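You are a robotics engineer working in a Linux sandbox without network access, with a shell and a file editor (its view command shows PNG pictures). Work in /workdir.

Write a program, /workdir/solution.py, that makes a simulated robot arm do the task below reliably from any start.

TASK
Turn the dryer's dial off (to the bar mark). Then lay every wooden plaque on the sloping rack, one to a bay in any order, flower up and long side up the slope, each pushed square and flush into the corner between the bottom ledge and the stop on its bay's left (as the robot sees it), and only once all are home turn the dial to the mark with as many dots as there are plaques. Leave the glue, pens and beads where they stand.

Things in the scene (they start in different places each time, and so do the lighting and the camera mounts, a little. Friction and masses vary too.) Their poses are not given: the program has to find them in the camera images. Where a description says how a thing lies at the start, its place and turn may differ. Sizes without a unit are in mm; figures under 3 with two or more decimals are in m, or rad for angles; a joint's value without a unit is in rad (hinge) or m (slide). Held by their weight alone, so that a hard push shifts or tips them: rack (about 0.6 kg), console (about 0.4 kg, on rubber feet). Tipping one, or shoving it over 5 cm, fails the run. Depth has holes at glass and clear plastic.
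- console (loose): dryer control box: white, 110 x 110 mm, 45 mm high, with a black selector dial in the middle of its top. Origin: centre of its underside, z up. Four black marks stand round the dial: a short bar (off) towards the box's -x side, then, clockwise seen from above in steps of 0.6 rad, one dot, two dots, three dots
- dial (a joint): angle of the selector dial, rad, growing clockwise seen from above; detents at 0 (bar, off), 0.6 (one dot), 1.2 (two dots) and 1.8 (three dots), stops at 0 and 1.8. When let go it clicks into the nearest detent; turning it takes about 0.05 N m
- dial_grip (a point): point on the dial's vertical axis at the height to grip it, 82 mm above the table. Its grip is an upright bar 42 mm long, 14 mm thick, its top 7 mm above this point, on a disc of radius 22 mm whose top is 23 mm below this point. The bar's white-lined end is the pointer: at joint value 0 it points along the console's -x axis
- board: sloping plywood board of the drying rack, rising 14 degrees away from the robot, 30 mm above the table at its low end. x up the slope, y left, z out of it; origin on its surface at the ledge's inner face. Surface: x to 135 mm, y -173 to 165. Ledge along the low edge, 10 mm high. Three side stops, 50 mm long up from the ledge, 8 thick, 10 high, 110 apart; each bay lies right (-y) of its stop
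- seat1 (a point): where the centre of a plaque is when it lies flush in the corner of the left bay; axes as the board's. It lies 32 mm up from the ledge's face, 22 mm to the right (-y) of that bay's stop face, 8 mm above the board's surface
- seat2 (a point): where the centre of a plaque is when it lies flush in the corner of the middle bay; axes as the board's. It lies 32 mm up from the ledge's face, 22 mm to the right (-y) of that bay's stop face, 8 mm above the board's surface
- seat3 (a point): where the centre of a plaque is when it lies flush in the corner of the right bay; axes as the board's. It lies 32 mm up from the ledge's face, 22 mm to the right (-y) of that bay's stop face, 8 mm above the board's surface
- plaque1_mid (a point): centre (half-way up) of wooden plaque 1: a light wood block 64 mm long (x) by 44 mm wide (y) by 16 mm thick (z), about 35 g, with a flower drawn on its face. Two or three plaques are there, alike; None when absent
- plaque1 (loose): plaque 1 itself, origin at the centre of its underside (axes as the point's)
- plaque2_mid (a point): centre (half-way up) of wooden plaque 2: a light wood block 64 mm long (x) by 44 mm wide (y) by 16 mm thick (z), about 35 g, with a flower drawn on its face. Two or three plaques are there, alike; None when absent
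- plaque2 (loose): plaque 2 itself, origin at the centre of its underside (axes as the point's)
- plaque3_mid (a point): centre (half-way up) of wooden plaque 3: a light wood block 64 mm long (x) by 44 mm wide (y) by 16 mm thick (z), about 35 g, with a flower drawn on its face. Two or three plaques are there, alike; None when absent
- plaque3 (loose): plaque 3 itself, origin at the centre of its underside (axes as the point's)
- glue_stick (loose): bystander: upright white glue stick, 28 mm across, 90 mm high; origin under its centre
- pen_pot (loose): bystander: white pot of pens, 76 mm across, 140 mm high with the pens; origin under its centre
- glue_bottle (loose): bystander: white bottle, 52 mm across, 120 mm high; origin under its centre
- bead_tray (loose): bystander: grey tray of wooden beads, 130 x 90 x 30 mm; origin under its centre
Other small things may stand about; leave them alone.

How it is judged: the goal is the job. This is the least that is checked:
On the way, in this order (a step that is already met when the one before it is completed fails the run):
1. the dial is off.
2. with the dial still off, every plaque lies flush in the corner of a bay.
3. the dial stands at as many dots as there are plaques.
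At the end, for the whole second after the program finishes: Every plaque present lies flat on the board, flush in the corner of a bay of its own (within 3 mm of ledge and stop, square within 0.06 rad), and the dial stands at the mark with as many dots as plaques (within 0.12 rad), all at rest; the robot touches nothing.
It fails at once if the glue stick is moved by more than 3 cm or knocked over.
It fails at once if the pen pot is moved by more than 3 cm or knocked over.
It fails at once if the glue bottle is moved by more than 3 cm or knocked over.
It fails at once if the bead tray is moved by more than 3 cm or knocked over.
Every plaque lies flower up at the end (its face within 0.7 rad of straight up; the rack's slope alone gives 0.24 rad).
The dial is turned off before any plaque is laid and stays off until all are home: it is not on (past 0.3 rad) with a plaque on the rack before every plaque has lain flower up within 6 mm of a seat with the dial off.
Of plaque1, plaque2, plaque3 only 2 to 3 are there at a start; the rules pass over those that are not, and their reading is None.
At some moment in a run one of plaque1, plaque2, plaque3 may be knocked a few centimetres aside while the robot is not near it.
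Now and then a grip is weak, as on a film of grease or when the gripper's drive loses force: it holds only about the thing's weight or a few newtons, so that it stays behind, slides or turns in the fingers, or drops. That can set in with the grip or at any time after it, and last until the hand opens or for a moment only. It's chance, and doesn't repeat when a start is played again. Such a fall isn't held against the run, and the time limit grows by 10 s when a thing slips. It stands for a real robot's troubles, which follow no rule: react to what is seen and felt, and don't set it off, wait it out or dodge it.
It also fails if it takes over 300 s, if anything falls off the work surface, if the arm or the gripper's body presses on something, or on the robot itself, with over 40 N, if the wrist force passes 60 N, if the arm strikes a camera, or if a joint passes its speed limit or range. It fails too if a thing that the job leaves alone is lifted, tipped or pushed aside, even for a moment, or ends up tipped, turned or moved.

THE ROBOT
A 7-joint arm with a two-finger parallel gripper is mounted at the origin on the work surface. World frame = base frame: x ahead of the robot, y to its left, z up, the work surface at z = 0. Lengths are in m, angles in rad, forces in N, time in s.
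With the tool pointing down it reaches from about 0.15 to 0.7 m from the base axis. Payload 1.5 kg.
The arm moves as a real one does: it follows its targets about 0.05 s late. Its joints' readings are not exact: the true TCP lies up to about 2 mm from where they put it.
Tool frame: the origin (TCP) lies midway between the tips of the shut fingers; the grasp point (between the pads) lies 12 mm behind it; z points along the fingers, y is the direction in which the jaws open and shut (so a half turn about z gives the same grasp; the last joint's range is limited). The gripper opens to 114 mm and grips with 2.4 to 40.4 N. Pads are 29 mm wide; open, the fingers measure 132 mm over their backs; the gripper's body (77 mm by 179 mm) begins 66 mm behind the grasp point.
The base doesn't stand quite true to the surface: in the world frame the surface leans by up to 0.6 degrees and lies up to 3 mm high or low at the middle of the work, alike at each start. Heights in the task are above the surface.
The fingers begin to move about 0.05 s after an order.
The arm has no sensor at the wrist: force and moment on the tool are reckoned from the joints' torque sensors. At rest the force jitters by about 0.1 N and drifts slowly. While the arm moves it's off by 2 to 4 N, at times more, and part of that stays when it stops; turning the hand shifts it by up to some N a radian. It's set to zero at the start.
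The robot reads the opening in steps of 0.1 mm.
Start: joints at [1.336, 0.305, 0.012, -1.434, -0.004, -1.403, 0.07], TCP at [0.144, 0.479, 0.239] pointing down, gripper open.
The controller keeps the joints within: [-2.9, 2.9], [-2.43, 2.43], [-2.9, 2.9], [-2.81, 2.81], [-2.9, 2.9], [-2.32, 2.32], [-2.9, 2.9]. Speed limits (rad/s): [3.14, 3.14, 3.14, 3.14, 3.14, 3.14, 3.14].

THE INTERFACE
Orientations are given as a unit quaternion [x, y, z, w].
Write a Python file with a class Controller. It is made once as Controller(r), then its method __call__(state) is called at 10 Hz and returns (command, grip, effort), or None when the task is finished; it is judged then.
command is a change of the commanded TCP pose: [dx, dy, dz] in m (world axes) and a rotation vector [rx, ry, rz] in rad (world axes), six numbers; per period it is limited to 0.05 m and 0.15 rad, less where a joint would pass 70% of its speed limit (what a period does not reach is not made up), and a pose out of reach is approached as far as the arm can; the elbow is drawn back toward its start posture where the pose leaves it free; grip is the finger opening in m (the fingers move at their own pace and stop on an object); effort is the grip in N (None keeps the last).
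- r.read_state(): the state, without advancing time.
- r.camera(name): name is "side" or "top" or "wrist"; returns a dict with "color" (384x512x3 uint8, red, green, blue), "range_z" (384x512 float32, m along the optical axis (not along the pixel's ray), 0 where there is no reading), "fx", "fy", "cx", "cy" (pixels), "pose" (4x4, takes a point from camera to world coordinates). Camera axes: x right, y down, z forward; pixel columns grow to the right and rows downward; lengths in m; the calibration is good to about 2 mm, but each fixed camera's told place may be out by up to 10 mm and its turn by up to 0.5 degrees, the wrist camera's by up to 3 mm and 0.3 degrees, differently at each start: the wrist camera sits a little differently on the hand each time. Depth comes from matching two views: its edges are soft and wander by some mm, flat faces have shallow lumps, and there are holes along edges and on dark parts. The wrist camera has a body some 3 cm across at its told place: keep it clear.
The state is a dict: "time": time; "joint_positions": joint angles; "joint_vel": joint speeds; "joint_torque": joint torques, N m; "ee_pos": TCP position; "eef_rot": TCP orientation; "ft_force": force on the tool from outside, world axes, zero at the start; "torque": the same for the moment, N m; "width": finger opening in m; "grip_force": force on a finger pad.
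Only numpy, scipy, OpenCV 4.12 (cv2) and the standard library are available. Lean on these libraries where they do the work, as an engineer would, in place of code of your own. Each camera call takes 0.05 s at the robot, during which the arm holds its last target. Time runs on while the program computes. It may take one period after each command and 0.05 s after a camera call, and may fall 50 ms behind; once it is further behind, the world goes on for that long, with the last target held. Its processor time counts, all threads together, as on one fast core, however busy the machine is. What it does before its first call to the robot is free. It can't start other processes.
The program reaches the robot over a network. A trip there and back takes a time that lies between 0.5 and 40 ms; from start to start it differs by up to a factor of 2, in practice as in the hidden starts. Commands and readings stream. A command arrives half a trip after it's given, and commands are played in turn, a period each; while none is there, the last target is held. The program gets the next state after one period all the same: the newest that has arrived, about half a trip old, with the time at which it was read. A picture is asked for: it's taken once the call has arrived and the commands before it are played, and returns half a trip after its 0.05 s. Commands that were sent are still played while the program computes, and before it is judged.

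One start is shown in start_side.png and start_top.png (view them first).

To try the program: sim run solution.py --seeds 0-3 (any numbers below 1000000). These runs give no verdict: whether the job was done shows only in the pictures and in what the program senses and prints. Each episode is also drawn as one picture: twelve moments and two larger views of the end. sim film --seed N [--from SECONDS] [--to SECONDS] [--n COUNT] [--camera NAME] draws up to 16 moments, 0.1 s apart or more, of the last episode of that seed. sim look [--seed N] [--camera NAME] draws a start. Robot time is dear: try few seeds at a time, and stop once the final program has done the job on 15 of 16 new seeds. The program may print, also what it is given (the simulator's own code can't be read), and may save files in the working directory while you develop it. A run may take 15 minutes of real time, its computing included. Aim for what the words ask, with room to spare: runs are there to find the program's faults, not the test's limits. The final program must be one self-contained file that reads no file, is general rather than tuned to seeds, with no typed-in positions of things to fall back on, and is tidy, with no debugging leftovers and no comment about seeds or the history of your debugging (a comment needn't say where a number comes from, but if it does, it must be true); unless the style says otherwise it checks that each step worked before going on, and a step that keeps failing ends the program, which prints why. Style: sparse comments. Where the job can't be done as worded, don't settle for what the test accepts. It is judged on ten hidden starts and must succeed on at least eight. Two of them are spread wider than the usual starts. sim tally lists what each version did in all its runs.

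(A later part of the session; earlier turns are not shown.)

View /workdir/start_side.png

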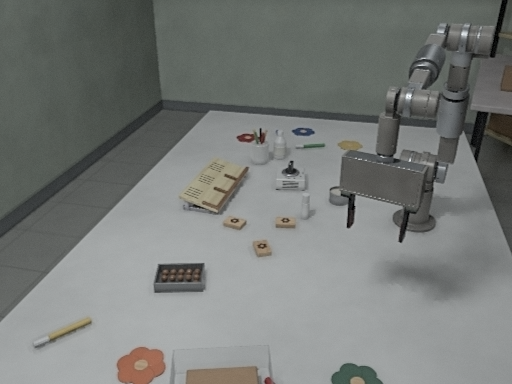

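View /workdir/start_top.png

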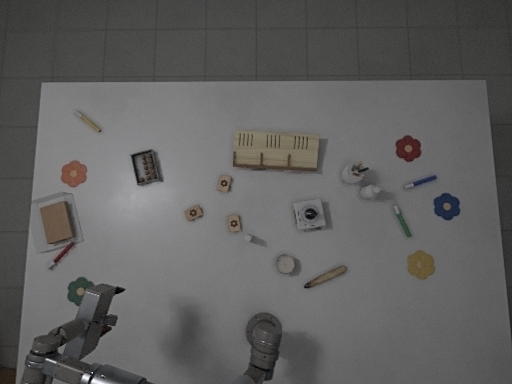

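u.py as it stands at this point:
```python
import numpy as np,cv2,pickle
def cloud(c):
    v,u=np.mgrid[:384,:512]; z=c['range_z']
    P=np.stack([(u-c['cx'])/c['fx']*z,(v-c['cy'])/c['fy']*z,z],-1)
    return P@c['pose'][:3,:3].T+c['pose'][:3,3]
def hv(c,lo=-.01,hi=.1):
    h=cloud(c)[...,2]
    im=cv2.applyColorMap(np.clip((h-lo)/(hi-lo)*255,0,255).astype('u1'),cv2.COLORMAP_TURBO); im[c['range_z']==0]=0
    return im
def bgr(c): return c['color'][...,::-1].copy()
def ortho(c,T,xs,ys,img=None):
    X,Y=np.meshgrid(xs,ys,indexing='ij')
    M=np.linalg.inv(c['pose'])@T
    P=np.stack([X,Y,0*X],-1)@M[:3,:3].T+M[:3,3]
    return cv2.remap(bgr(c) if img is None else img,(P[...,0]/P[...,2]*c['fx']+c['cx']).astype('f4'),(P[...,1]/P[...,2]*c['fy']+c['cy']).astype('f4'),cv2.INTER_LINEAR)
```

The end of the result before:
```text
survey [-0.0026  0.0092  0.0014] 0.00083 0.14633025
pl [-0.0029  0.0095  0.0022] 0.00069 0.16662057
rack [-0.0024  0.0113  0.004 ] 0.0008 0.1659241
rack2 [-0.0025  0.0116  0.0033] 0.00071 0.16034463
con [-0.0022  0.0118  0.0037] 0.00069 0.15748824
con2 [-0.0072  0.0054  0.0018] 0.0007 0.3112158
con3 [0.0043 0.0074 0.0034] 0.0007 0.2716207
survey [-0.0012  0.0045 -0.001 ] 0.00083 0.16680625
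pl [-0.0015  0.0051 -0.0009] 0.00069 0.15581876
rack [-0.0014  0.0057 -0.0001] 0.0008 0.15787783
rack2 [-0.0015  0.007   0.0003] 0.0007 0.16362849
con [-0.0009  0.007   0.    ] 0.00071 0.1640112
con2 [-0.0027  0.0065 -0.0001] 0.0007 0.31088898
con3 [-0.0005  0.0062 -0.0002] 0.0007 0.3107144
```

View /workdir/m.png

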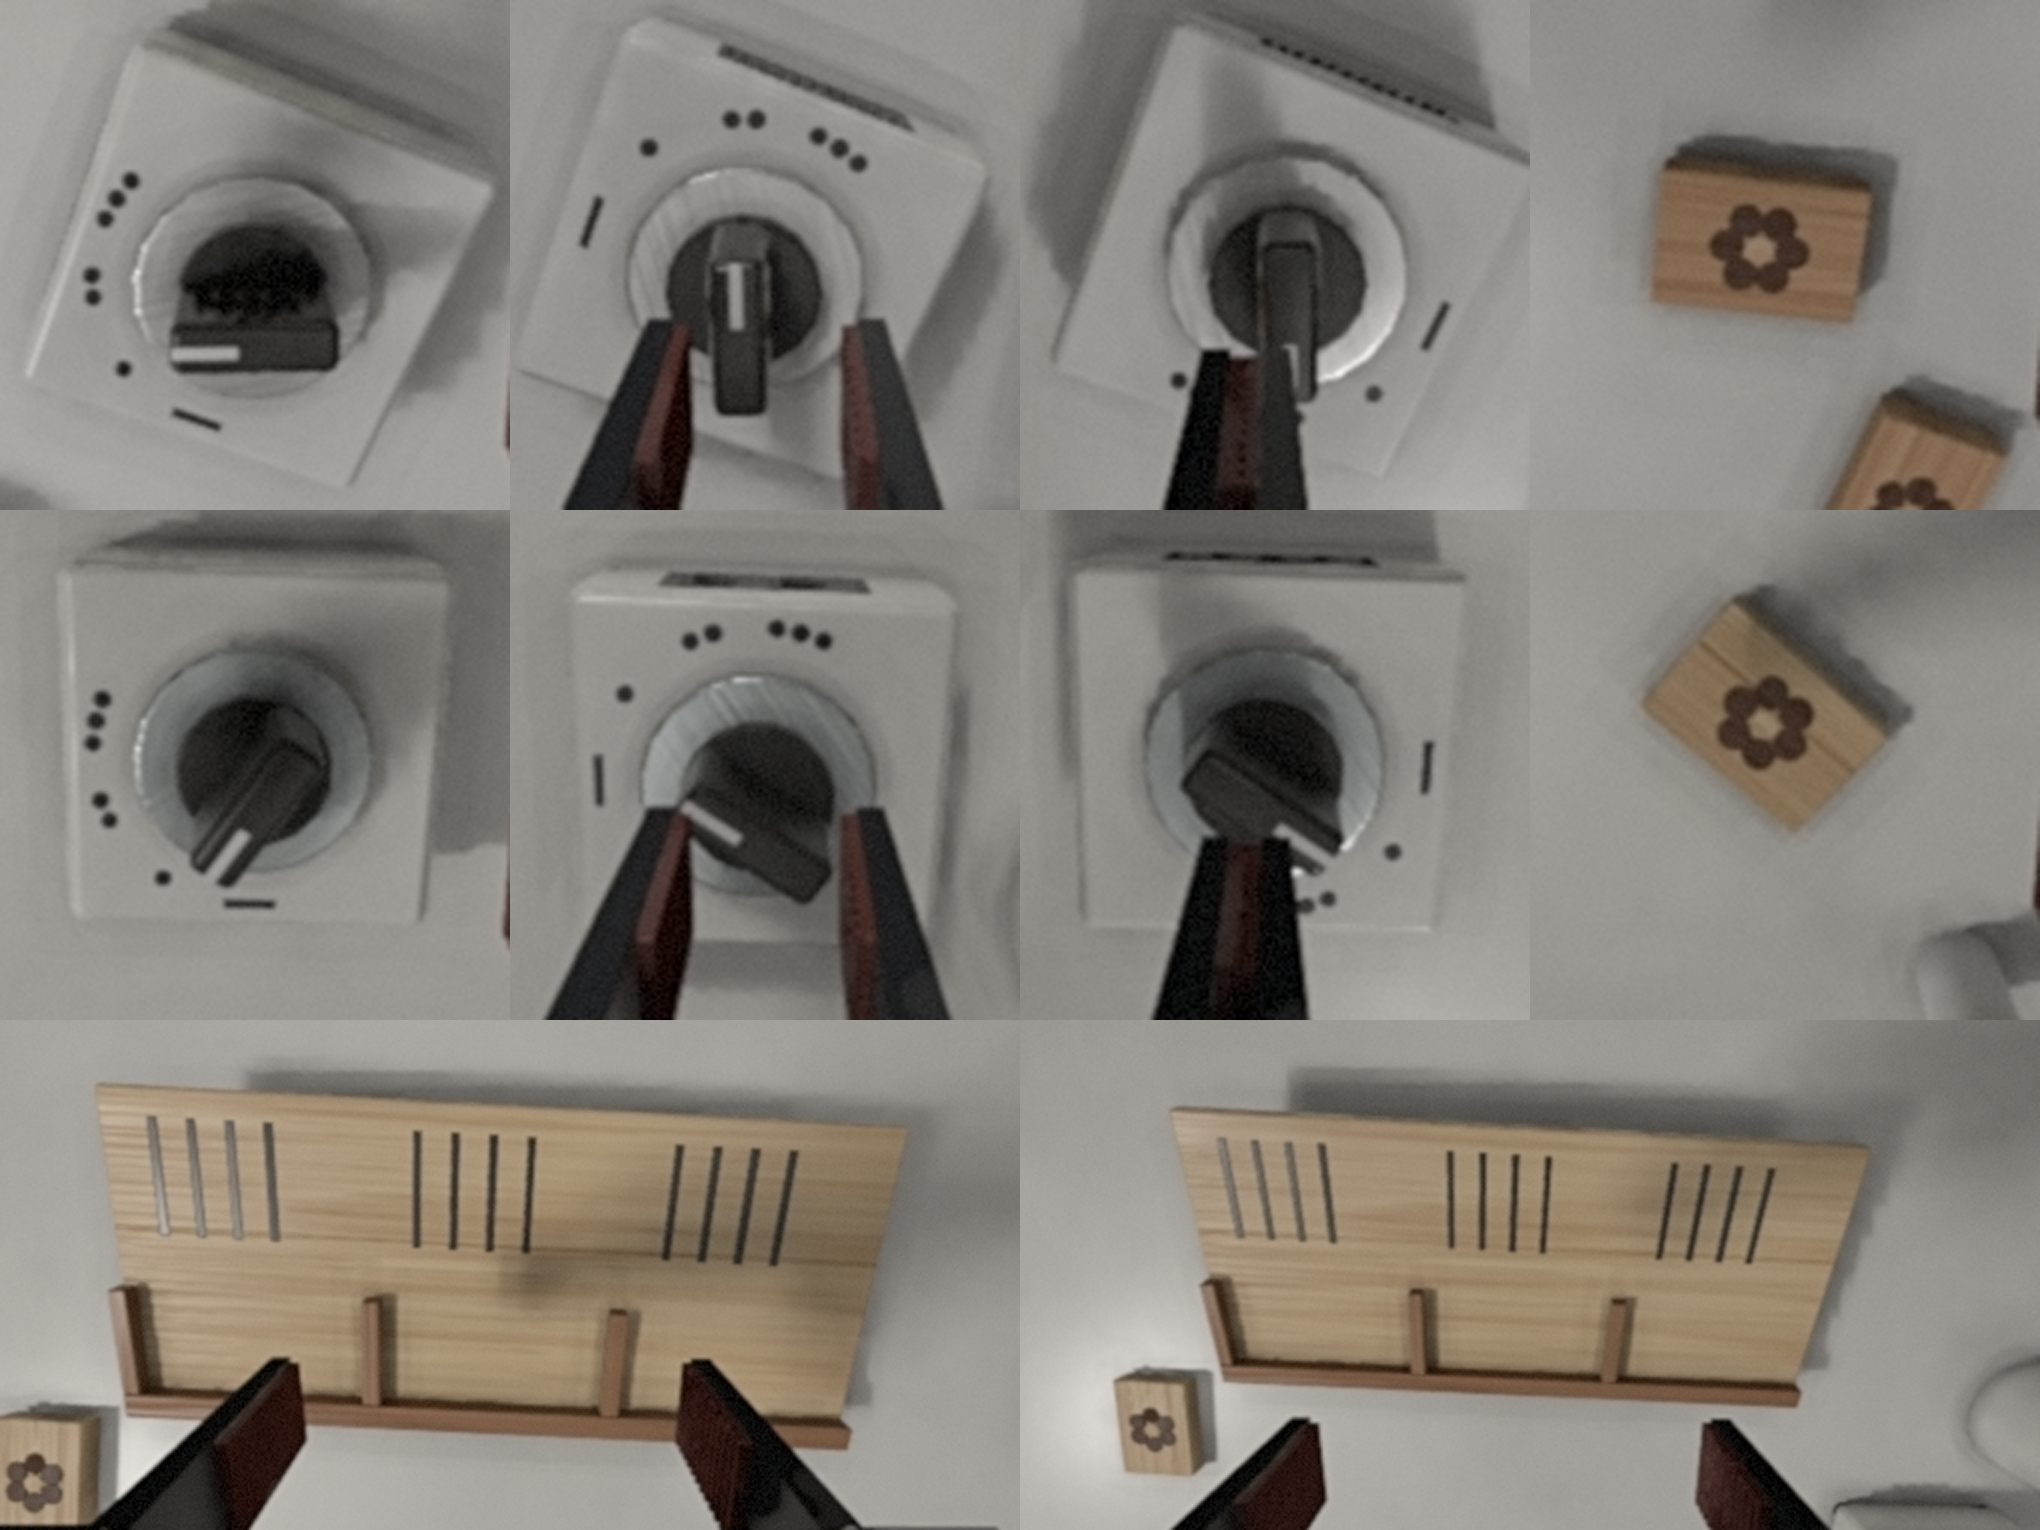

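```bash
cd /workdir; cat > meas.py <<'E'
from u import *
from scipy import ndimage as nd
def plane(Q,tol=.002):
    k=np.ones(len(Q),bool)
    for i in range(8):
        c=Q[k].mean(0);n=np.linalg.svd(Q[k]-c,full_matrices=False)[2][2];n*=np.sign(n[2]);r=(Q-c)@n;k=abs(r)<max(tol,2*r[k].std()*.8)
    return c,n
def frame(c,n,x):
    x=np.array(x,float);x-=n*(x@n);x/=np.linalg.norm(x);T=np.eye(4);T[:3,:3]=np.c_[x,np.cross(n,x),n];T[:3,3]=c;return T
rows=[]
for f in (1,2):
    d=pickle.load(open(f'd/probe{f}.pkl','rb'))
    for k in('con','con2'):
        c=d[k];P=cloud(c);m=(c['range_z']>0)&(abs(P[...,2]-.046)<.005)&(np.linalg.norm(P[...,:2]-c['st']['ee_pos'][:2],axis=-1)<.07)
        o,n=plane(P[m]);T=frame(o,n,[1,0,0]);xs=np.arange(-.09,.09,.00025)
        im=ortho(c,T,xs,xs);g=im.mean(2);dk=g<.6*np.median(g);l,N=nd.label(dk)
        pts=[]
        for i in range(1,N+1):
            a=(l==i).sum()/16
            if 8<a<45: pts.append(np.r_[np.array(nd.center_of_mass(l==i))/4-90,a])
        H=ortho(c,T,xs,xs,((P-o)@n).astype('f4')); mm=nd.binary_fill_holes((H>-.01)); l2,_=nd.label(mm); mm=l2==l2[360,360]
        r=cv2.minAreaRect(np.argwhere(mm).astype('f4')); cen=np.array(nd.center_of_mass(mm))/4-90
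        print(k,o,n,'rect',np.array(r[0])/4-90,np.array(r[1])/4,r[2],cen)
        for p in pts: print('  ',np.round([np.hypot(*(p[:2]-cen)),np.arctan2(*(p[:2]-cen)[::-1]),p[2],p[0],p[1]],3))
    c=d['rack'];P=cloud(c);col=c['color'].astype(float);wood=(col[...,0]-col[...,2])/(col[...,0]+1)>.2
    m=wood&(c['range_z']>0)&(P[...,2]>.028)&(P[...,2]<.075)
    o,n=plane(P[m]);print('board',o,n,np.degrees(np.arccos(n[2])))
    T=frame(o,n,[0,0,1]);xs=np.arange(.1,-.12,-.0004);ys=np.arange(.2,-.2,-.0004)
    H=ortho(c,T,xs,ys,((P-o)@n).astype('f4'))
    rows.append(np.hstack([ortho(c,T,xs,ys),cv2.applyColorMap(np.clip((H+.004)/.02*255,0,255).astype('u1'),cv2.COLORMAP_TURBO)]))
    print(np.round(np.linalg.inv(c['pose'])@np.r_[c['st']['ee_pos'],1],4),np.round(np.linalg.inv(d['con2']['pose'])@np.r_[d['con2']['st']['ee_pos'],1],4))
cv2.imwrite('m.png',np.vstack(rows))
E
python3 meas.py; for s in $(seq 10 33); do sim look --seed $s --camera top >/dev/null; done; python3 -c "
import cv2,numpy as np
im=[cv2.resize(cv2.imread(f'pics/look_{i}.png')[90:300,120:420],None,fx=1.6,fy=1.6) for i in range(10,34)]
cv2.imwrite('m2.png',np.vstack([np.hstack(im[k*4:k*4+4]) for k in range(6)]))"
```

View /workdir/m.png

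View /workdir/m2.png

```text
con [ 0.40057426 -0.21666142  0.0465702 ] [ 0.00478801 -0.01079505  0.99993027] rect [-7.67775726 -0.97929382] [111.41564941 112.12927246] 67.26658630371094 [-7.38485742 -1.01674673]
   [120.271   2.311  15.062 -88.494  87.788]
   [ 47.677   2.788  29.875 -52.109  15.502]
   [ 46.657   2.206  13.75  -35.072  36.537]
   [ 45.462   1.681  14.062 -12.398  44.168]
   [45.179  1.535 15.125 -5.755 44.133]
   [44.411  1.145 13.625 10.977 39.421]
   [44.147  0.992 15.312 16.783 35.928]
   [43.922  0.842 14.188 21.866 31.748]
   [105.613  -0.518  10.438  84.392 -53.275]
con2 [ 0.39265812 -0.20117387  0.04675744] [ 0.00712699 -0.00302513  0.99997003] rect [ -0.67390442 -19.94811249] [146.68397522 132.18540955] 86.70911407470703 [ -0.54379716 -23.75292228]
   [140.768   2.235  34.438 -87.295  87.107]
   [ 48.101   2.647  29.438 -42.887  -0.934]
   [ 50.542   2.093  14.938 -25.76   20.049]
   [51.463  1.62  14.    -3.058 27.648]
   [51.541  1.49  15.812  3.625 27.62 ]
   [51.14   1.149 13.75  20.401 22.901]
   [50.805  1.018 16.5   26.143 19.479]
   [50.338  0.886 14.    31.278 15.251]
board [ 0.58452023 -0.14607438  0.04994273] [-0.23750423  0.01709297  0.9712361 ] 13.775520512626219
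[-0.0065  0.032   0.1826  1.    ] [-0.0066  0.0319  0.1826  1.    ]
con [ 0.51457554 -0.28675322  0.04338811] [ 0.00126359 -0.00700902  0.99997464] rect [-6.76715088 -0.35259247] [111.00414276 112.55699158] 87.9441146850586 [-6.68909455 -0.85079267]
   [ 47.665   3.113  30.75  -54.335   0.514]
   [ 47.228   2.531  14.125 -45.383  26.229]
   [ 46.501   2.013  13.062 -26.568  41.187]
   [ 46.367   1.869  15.375 -20.322  43.466]
   [45.682  1.486 13.562 -2.816 44.667]
   [45.487  1.338 16.25   3.804 43.41 ]
   [45.294  1.192 15.875 10.063 41.231]
con2 [ 0.50430324 -0.26377065  0.04356649] [ 0.00234872 -0.00426653  0.99998814] rect [ -4.  -25.5] [129.  125.5] 90.0 [ -0.52892505 -25.14673197]
   [ 45.644   3.024  24.562 -45.858 -19.8  ]
   [ 47.918   2.436  13.062 -36.998   5.937]
   [ 49.381   1.937  13.25  -18.205  20.962]
   [ 49.68    1.803  15.312 -11.959  23.2  ]
   [50.005  1.449 14.812  5.557 24.486]
   [49.991  1.315 17.375 12.126 23.216]
   [49.915  1.182 16.062 18.402 21.039]
board [ 0.73983251 -0.01782264  0.04759791] [-0.2386682   0.00749561  0.97107225] 13.81489257870382
[-0.0065  0.032   0.1825  1.    ] [-0.0066  0.0318  0.1826  1.    ]
```

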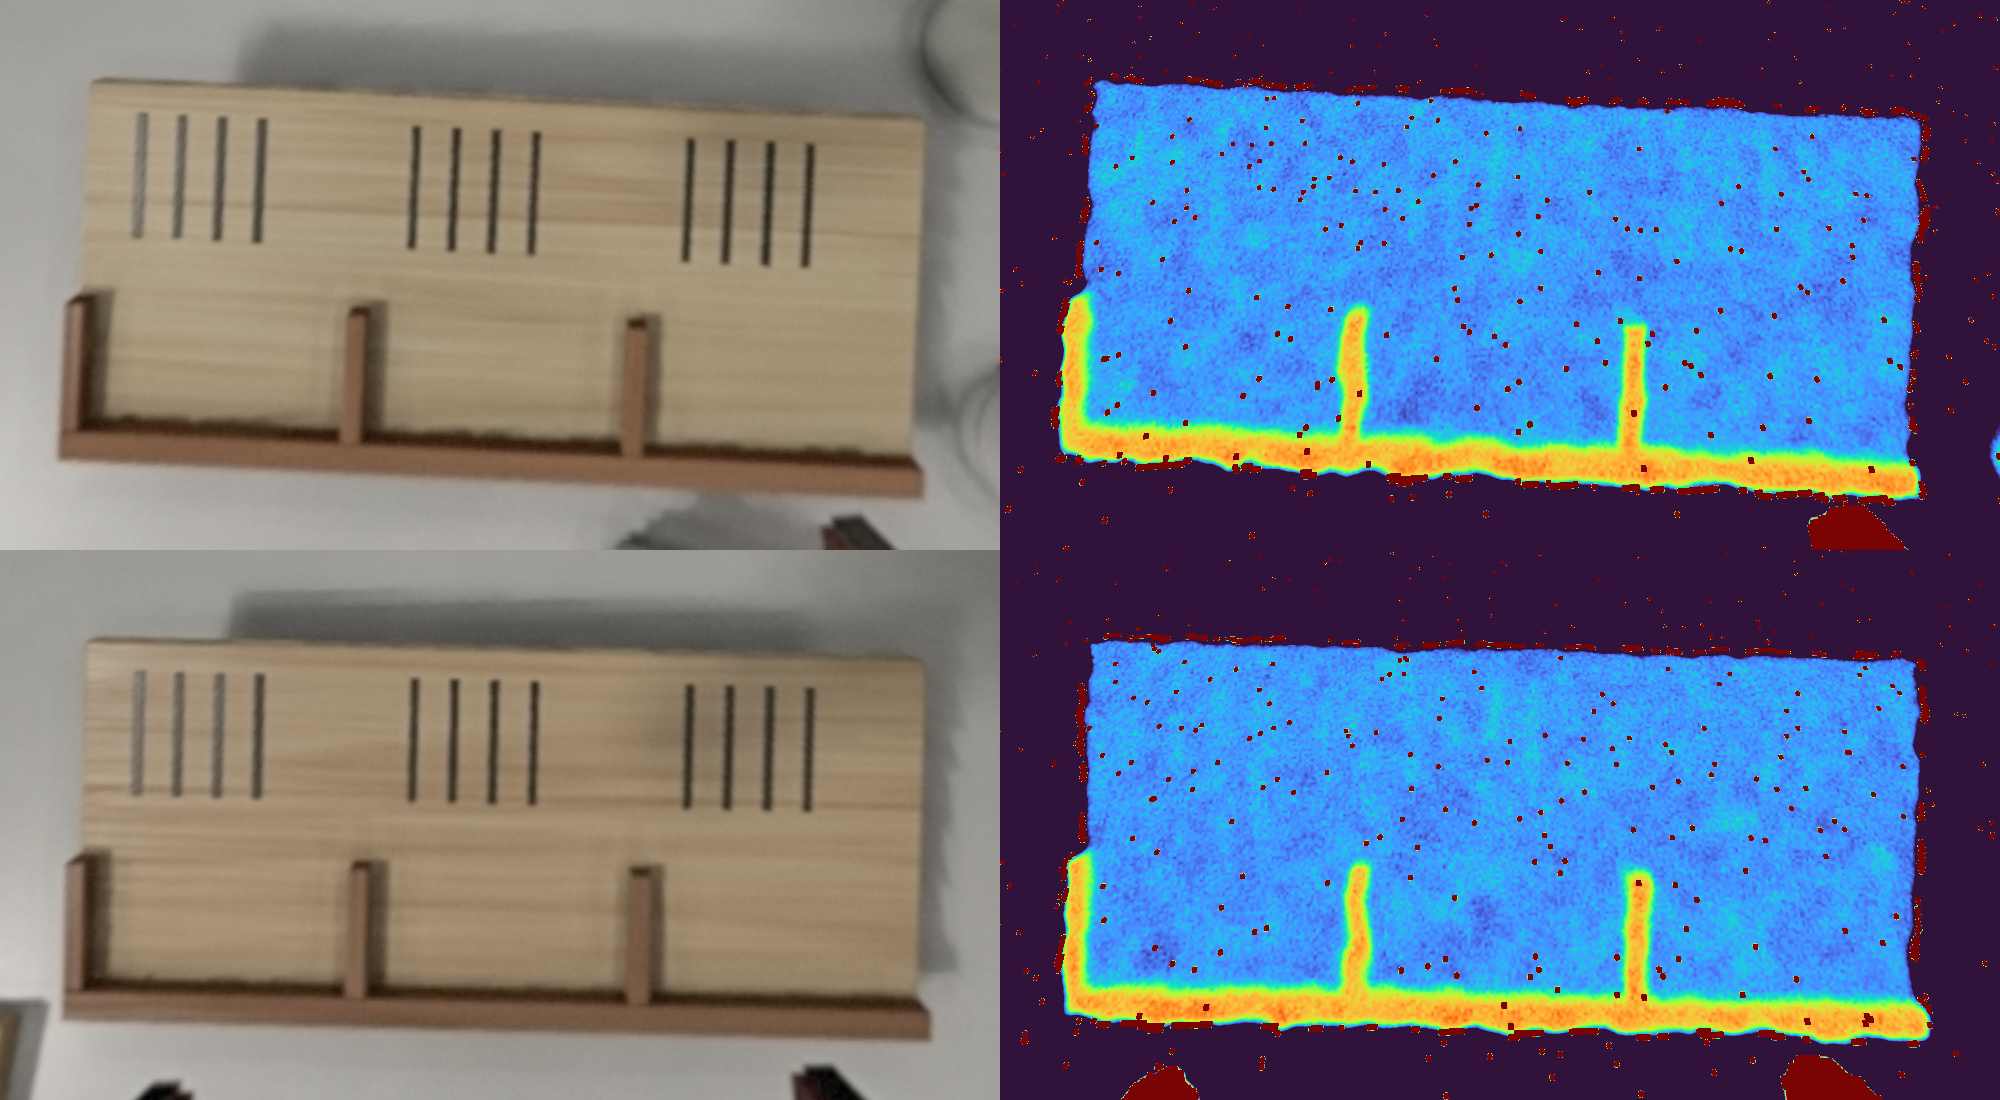

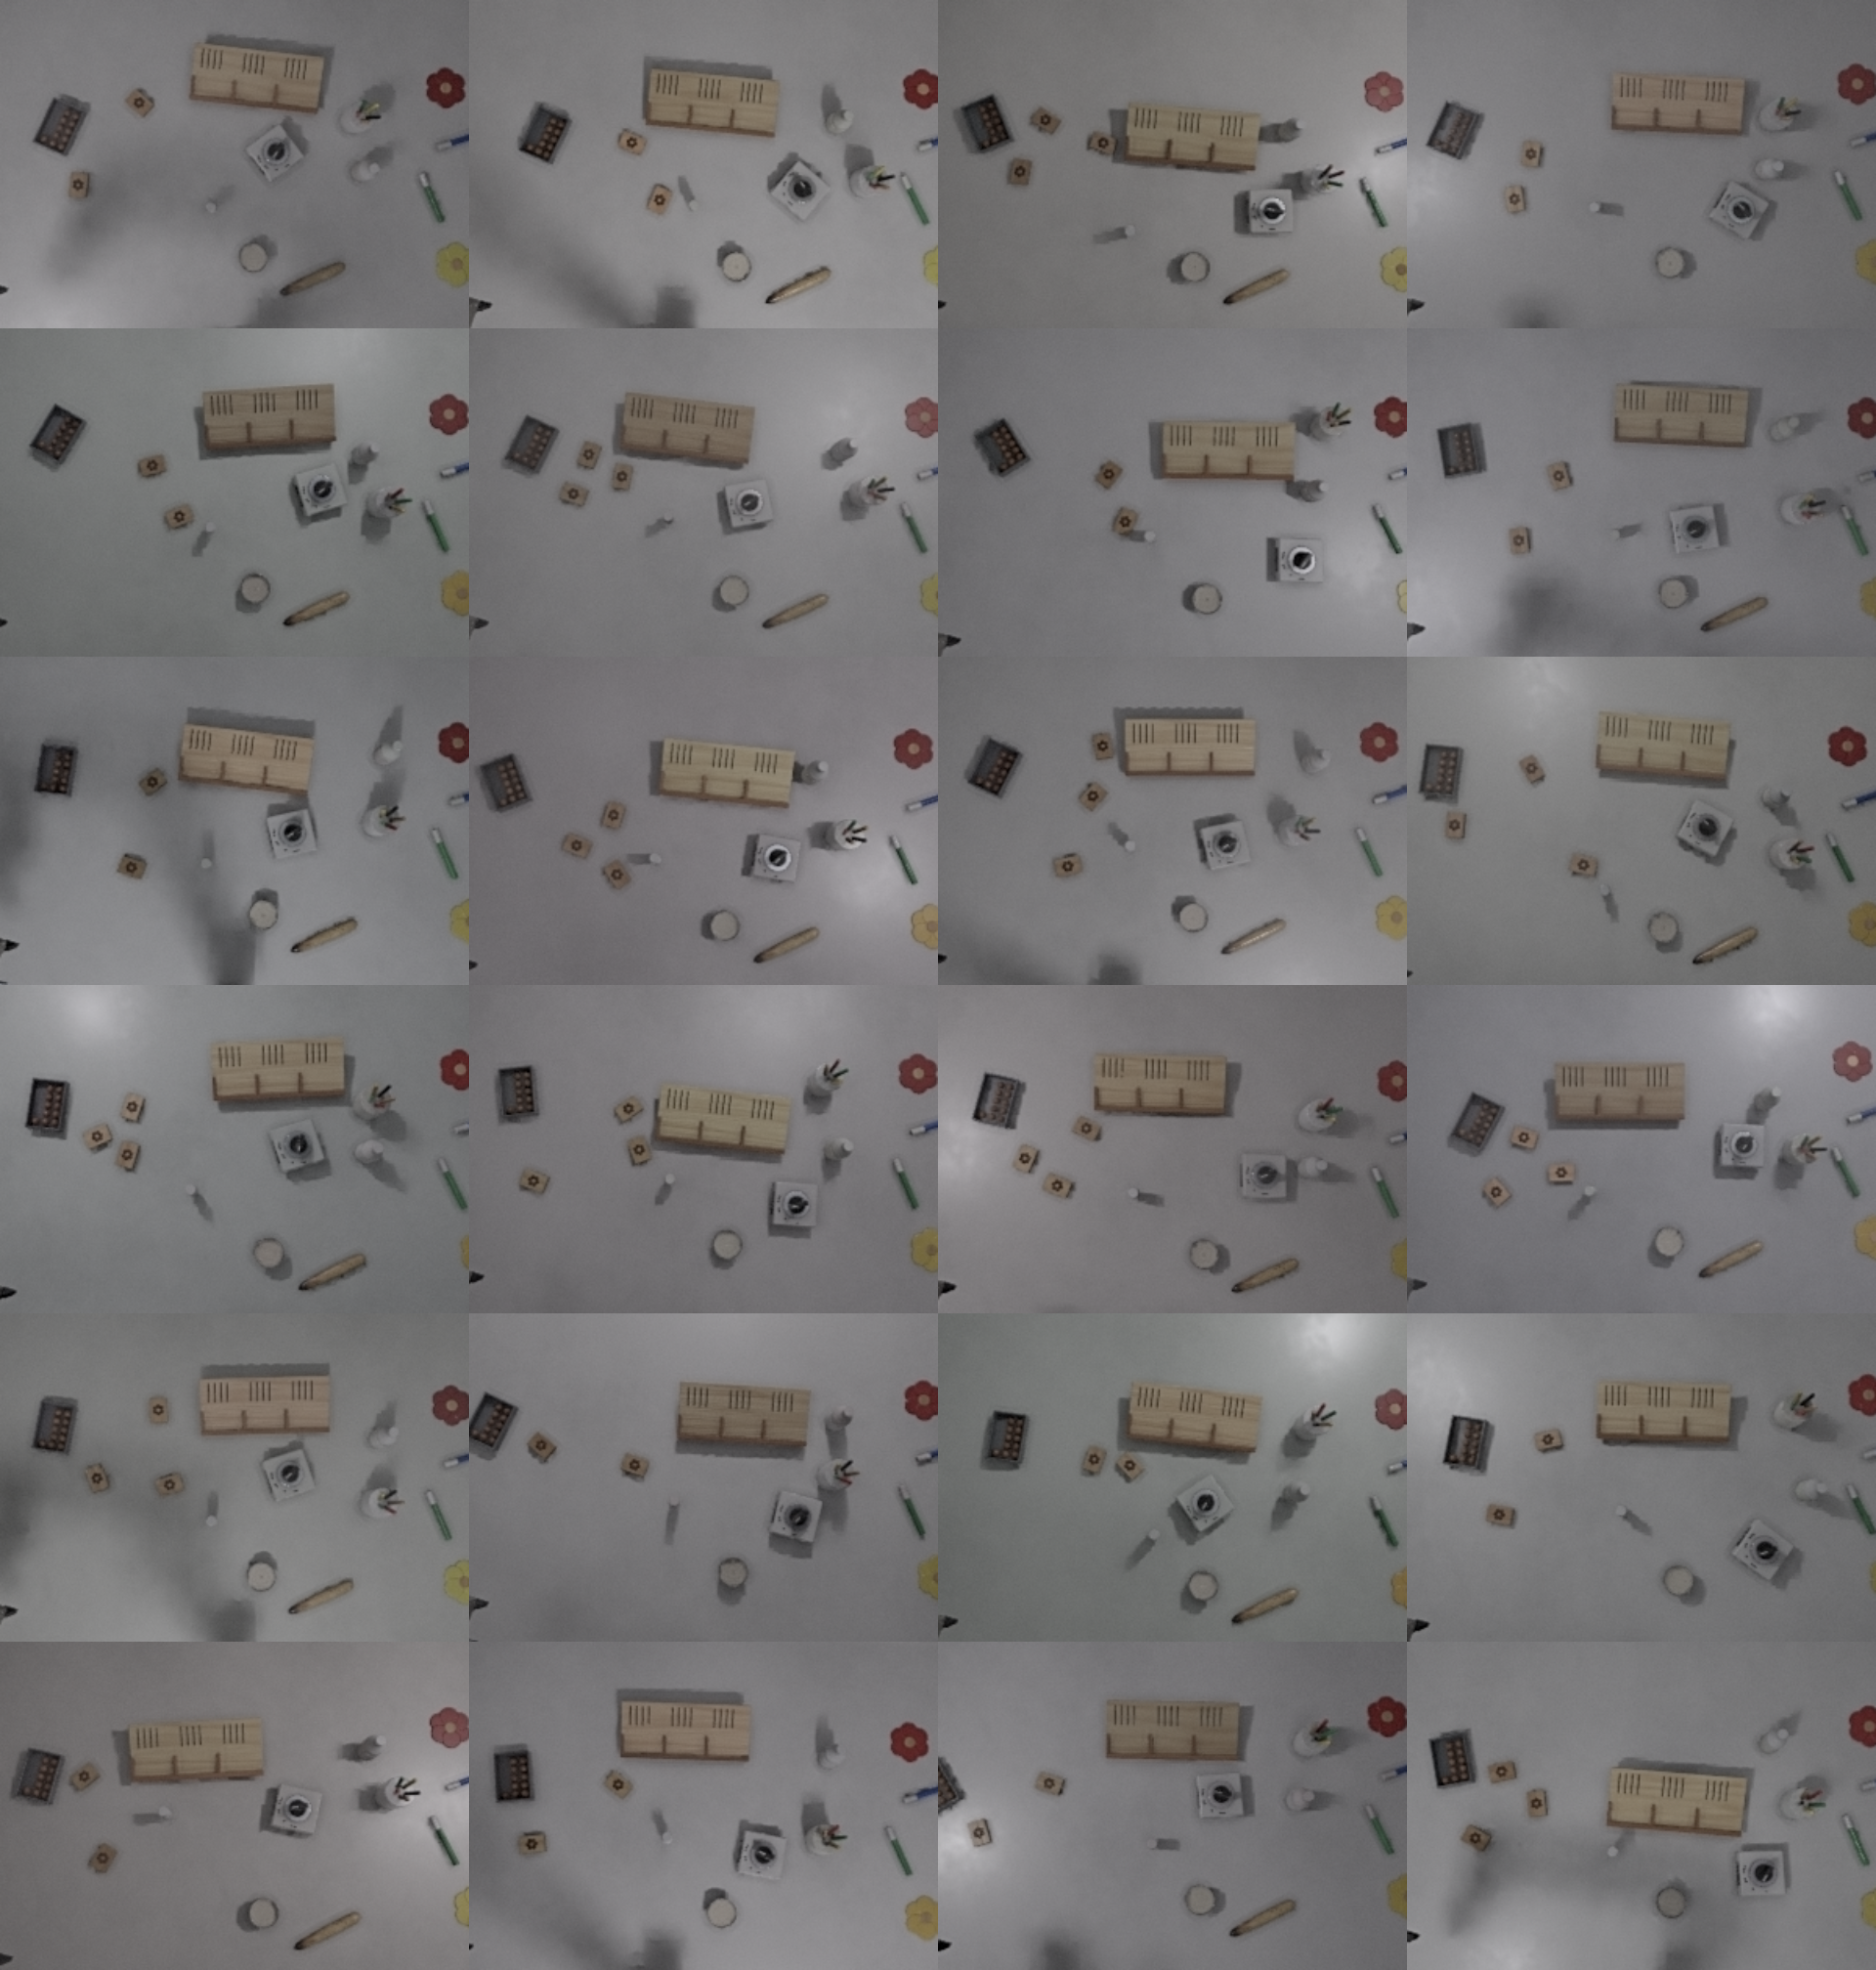

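```bash
cd /workdir; cat > meas2.py <<'E'
exec(open('meas.py').read().split('rows=[]')[0])
rows=[];fl=[]
for f in (1,2):
  d=pickle.load(open(f'd/probe{f}.pkl','rb'))
  for k in('rack','rack2'):
    c=d[k];P=cloud(c);col=c['color'].astype(float);wood=(col[...,0]-col[...,2])/(col[...,0]+1)>.2
    m=wood&(c['range_z']>0)&(P[...,2]>.028)&(P[...,2]<.075)
    o,n=plane(P[m]);T=frame(o,n,[0,0,1]);s=.00025
    for it in range(2):
      xs=np.arange(-.15,.1,s);ys=np.arange(-.22,.22,s)
      im=ortho(c,T,xs,ys);r=im[...,2].astype('f4');bh=1-r/cv2.morphologyEx(r,cv2.MORPH_CLOSE,np.ones((1,33)))
      N,l,st,ce=cv2.connectedComponentsWithStats((cv2.GaussianBlur(bh,(0,0),2)>.15).astype('u1'))
      g=[i for i in range(N) if 180<st[i,3]<220 and st[i,2]<40 and st[i,4]<5000 and xs[int(ce[i,1])]>-.01]
      p=np.c_[xs[0]+ce[g,1]*s,ys[0]+ce[g,0]*s];p=p[np.argsort(p[:,1])]
      a=-np.polyfit(p[:,1],p[:,0],1)[0]
      if it==0: T=frame(T[:3,:3]@np.r_[p.mean(0),0]+T[:3,3],n,T[:3,:3]@[1,a,0])
    print(len(p),np.round(p[:,1]*1e3,1),st[g,3].mean()/4)
    def edges(prof,ax,th):
      gr=np.abs(nd.gaussian_filter1d(prof,2,order=1,axis=0)).sum(-1);return [(float(round(ax[i]*1e3,1)),int(gr[i]*4)) for i in range(1,len(gr)-1) if gr[i]>th and gr[i]>=gr[i-1] and gr[i]>gr[i+1]]
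    im=im.astype(float)
    print(' z0 y',edges(im[(xs>-.04)&(xs<-.03)].mean(0),ys,2.5))
    print(' z0 x',edges(im[:,(ys>-.15)&(ys<-.142)|(ys>-.04)&(ys<-.03)].mean(1),xs,2.5))
    T2=T.copy();T2[:3,3]+=n*.01;im=ortho(c,T2,xs,ys).astype(float)
    print(' z10 y',edges(im[(xs>-.085)&(xs<-.06)].mean(0),ys,2.5))
    print(' z10 x',edges(im[:,(ys>-.04)&(ys<.03)].mean(1),xs,2.5))
    H=ortho(c,T2,xs,ys,np.where(c['range_z']>0,(P-o)@n,np.nan).astype('f4'));h=np.nanmedian(H[(xs>-.085)&(xs<-.06)],0)
    print(' depth y',np.round(ys[np.nonzero(np.diff(h>.005))[0]]*1e3,1))
  c=d['pl'];P=cloud(c);m=(abs(P[...,2]-.017)<.005)&(np.linalg.norm(P[...,:2]-c['st']['ee_pos'][:2],axis=-1)<.04)&(c['range_z']>0)
  o,n=plane(P[m],.001);xs=np.arange(-.05,.05,.0002);fl.append(ortho(c,frame(o,n,[1,0,0]),xs,xs))
cv2.imwrite('m.png',cv2.resize(np.hstack(fl),None,fx=2,fy=2))
E
python3 meas2.py 2>/dev/null
```

View /workdir/m.png

```text
12 [-133.6 -117.7 -101.7  -85.8  -23.9   -8.     8.    23.9   85.8  101.7
  117.7  133.6] 50.770833333333336
 z0 y [(-188.7, 18), (-179.2, 47)]
 z0 x [(-127.2, 23), (-115.2, 44), (-103.5, 58), (-97.5, 66), (-11.2, 23), (-8.5, 10), (35.8, 42)]
 z10 y [(-173.5, 32), (-76.0, 52), (-69.7, 25), (-61.0, 20), (-56.7, 19), (30.3, 49), (36.3, 11), (39.3, 51), (46.3, 26), (51.5, 16), (138.0, 59), (143.3, 25), (148.5, 74), (152.0, 16), (155.3, 75)]
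 z10 x [(-108.5, 49), (-97.0, 60), (-91.2, 65), (-47.0, 11), (-31.7, 10), (-21.2, 19), (-8.0, 20), (4.0, 11), (26.8, 26), (37.8, 46), (40.8, 12), (64.5, 12), (66.0, 12), (95.3, 60), (97.5, 60)]
 depth y [-217.   -69.7  -61.5   37.8   47.5  146.3  154.5]
12 [-133.6 -117.7 -101.8  -85.8  -24.    -8.     8.    24.    85.8  101.7
  117.7  133.6] 50.416666666666664
 z0 y [(-187.0, 11), (-179.0, 21), (198.0, 299)]
 z0 x [(-114.7, 28), (-102.7, 39), (-97.0, 48), (-84.5, 26), (-11.0, 22), (-8.7, 16), (35.8, 39), (38.0, 11), (54.0, 12)]
 z10 y [(-197.0, 13), (-191.0, 11), (-173.2, 48), (-142.5, 13), (-140.2, 12), (-138.2, 12), (-135.2, 11), (-132.5, 11), (-126.0, 15), (-123.2, 11), (-121.2, 13), (-119.2, 13), (-107.7, 98), (-76.0, 61), (-70.2, 33), (-61.5, 18), (-57.5, 22), (30.0, 69), (38.8, 62), (46.0, 32), (49.8, 17), (136.0, 77), (141.5, 25), (148.0, 91), (151.5, 17), (154.8, 70), (194.5, 165)]
 z10 x [(-109.2, 62), (-97.7, 73), (-92.0, 73), (-61.7, 11), (-49.0, 13), (-33.7, 12), (-30.7, 10), (-23.2, 23), (-10.2, 21), (-7.5, 13), (1.8, 10), (24.5, 27), (35.5, 51), (37.5, 10), (47.3, 10), (50.0, 12), (52.8, 13), (99.0, 48)]
 depth y [-219.8 -219.5 -218.5 -133.  -105.2  -71.2  -62.2   37.3   46.   144.5
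  154.5]
12 [-134.1 -118.1 -102.   -86.1  -24.    -8.     8.    24.1   86.1  102.
  118.1  134. ] 50.8125
 z0 y [(-188.5, 27), (-179.5, 41), (156.3, 13)]
 z0 x [(-127.0, 45), (-115.5, 51), (-103.2, 46), (-97.7, 66), (-23.5, 16), (-20.7, 18), (-8.5, 10), (36.3, 38), (52.8, 10), (58.3, 21), (98.0, 178)]
 z10 y [(-189.0, 13), (-184.7, 13), (-173.7, 25), (-76.0, 54), (-70.2, 22), (-61.0, 19), (-56.7, 19), (31.3, 53), (36.8, 13), (39.5, 53), (47.0, 19), (51.5, 17), (138.5, 53), (144.3, 27), (149.0, 69), (156.0, 73)]
 z10 x [(-108.7, 58), (-97.2, 50), (-92.0, 65), (-62.2, 12), (-40.7, 10), (-29.7, 11), (-25.5, 11), (-20.5, 23), (26.8, 26), (29.8, 13), (33.3, 10), (38.3, 49), (49.8, 11), (58.3, 22), (96.0, 130)]
 depth y [-70.  -61.2  38.   46.8 147.3 155.3]
12 [-134.1 -118.1 -102.1  -86.1  -24.    -8.     8.    24.1   86.1  102.
  118.1  134. ] 49.583333333333336
 z0 y [(-181.2, 11), (-23.0, 10), (-13.2, 16), (155.5, 11), (206.5, 251)]
 z0 x [(-115.5, 35), (-103.5, 29), (-98.5, 62), (-44.0, 12), (-8.7, 10), (36.0, 33), (45.0, 21), (49.3, 13)]
 z10 y [(-187.0, 14), (-182.2, 15), (-177.7, 12), (-174.2, 25), (-128.2, 14), (-125.2, 18), (-123.2, 14), (-122.0, 14), (-118.5, 13), (-116.5, 12), (-114.0, 15), (-111.5, 13), (-99.0, 95), (-76.7, 61), (-71.5, 27), (-62.2, 23), (-58.7, 19), (29.8, 72), (38.3, 62), (41.8, 15), (44.0, 15), (45.3, 16), (48.8, 17), (73.8, 25), (77.5, 12), (88.0, 17), (136.3, 71), (141.8, 34), (147.8, 106), (155.0, 44), (205.3, 118)]
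 z10 x [(-110.5, 69), (-99.0, 61), (-94.0, 75), (-65.0, 16), (-48.2, 10), (-44.0, 12), (-32.5, 15), (-28.7, 11), (-23.0, 24), (-20.5, 21), (23.5, 27), (26.8, 17), (30.5, 10), (34.8, 53), (43.3, 20), (45.8, 25), (98.3, 99)]
 depth y [-119.2  -96.5  -71.2  -63.5   37.    45.8  144.5  154.5]
```

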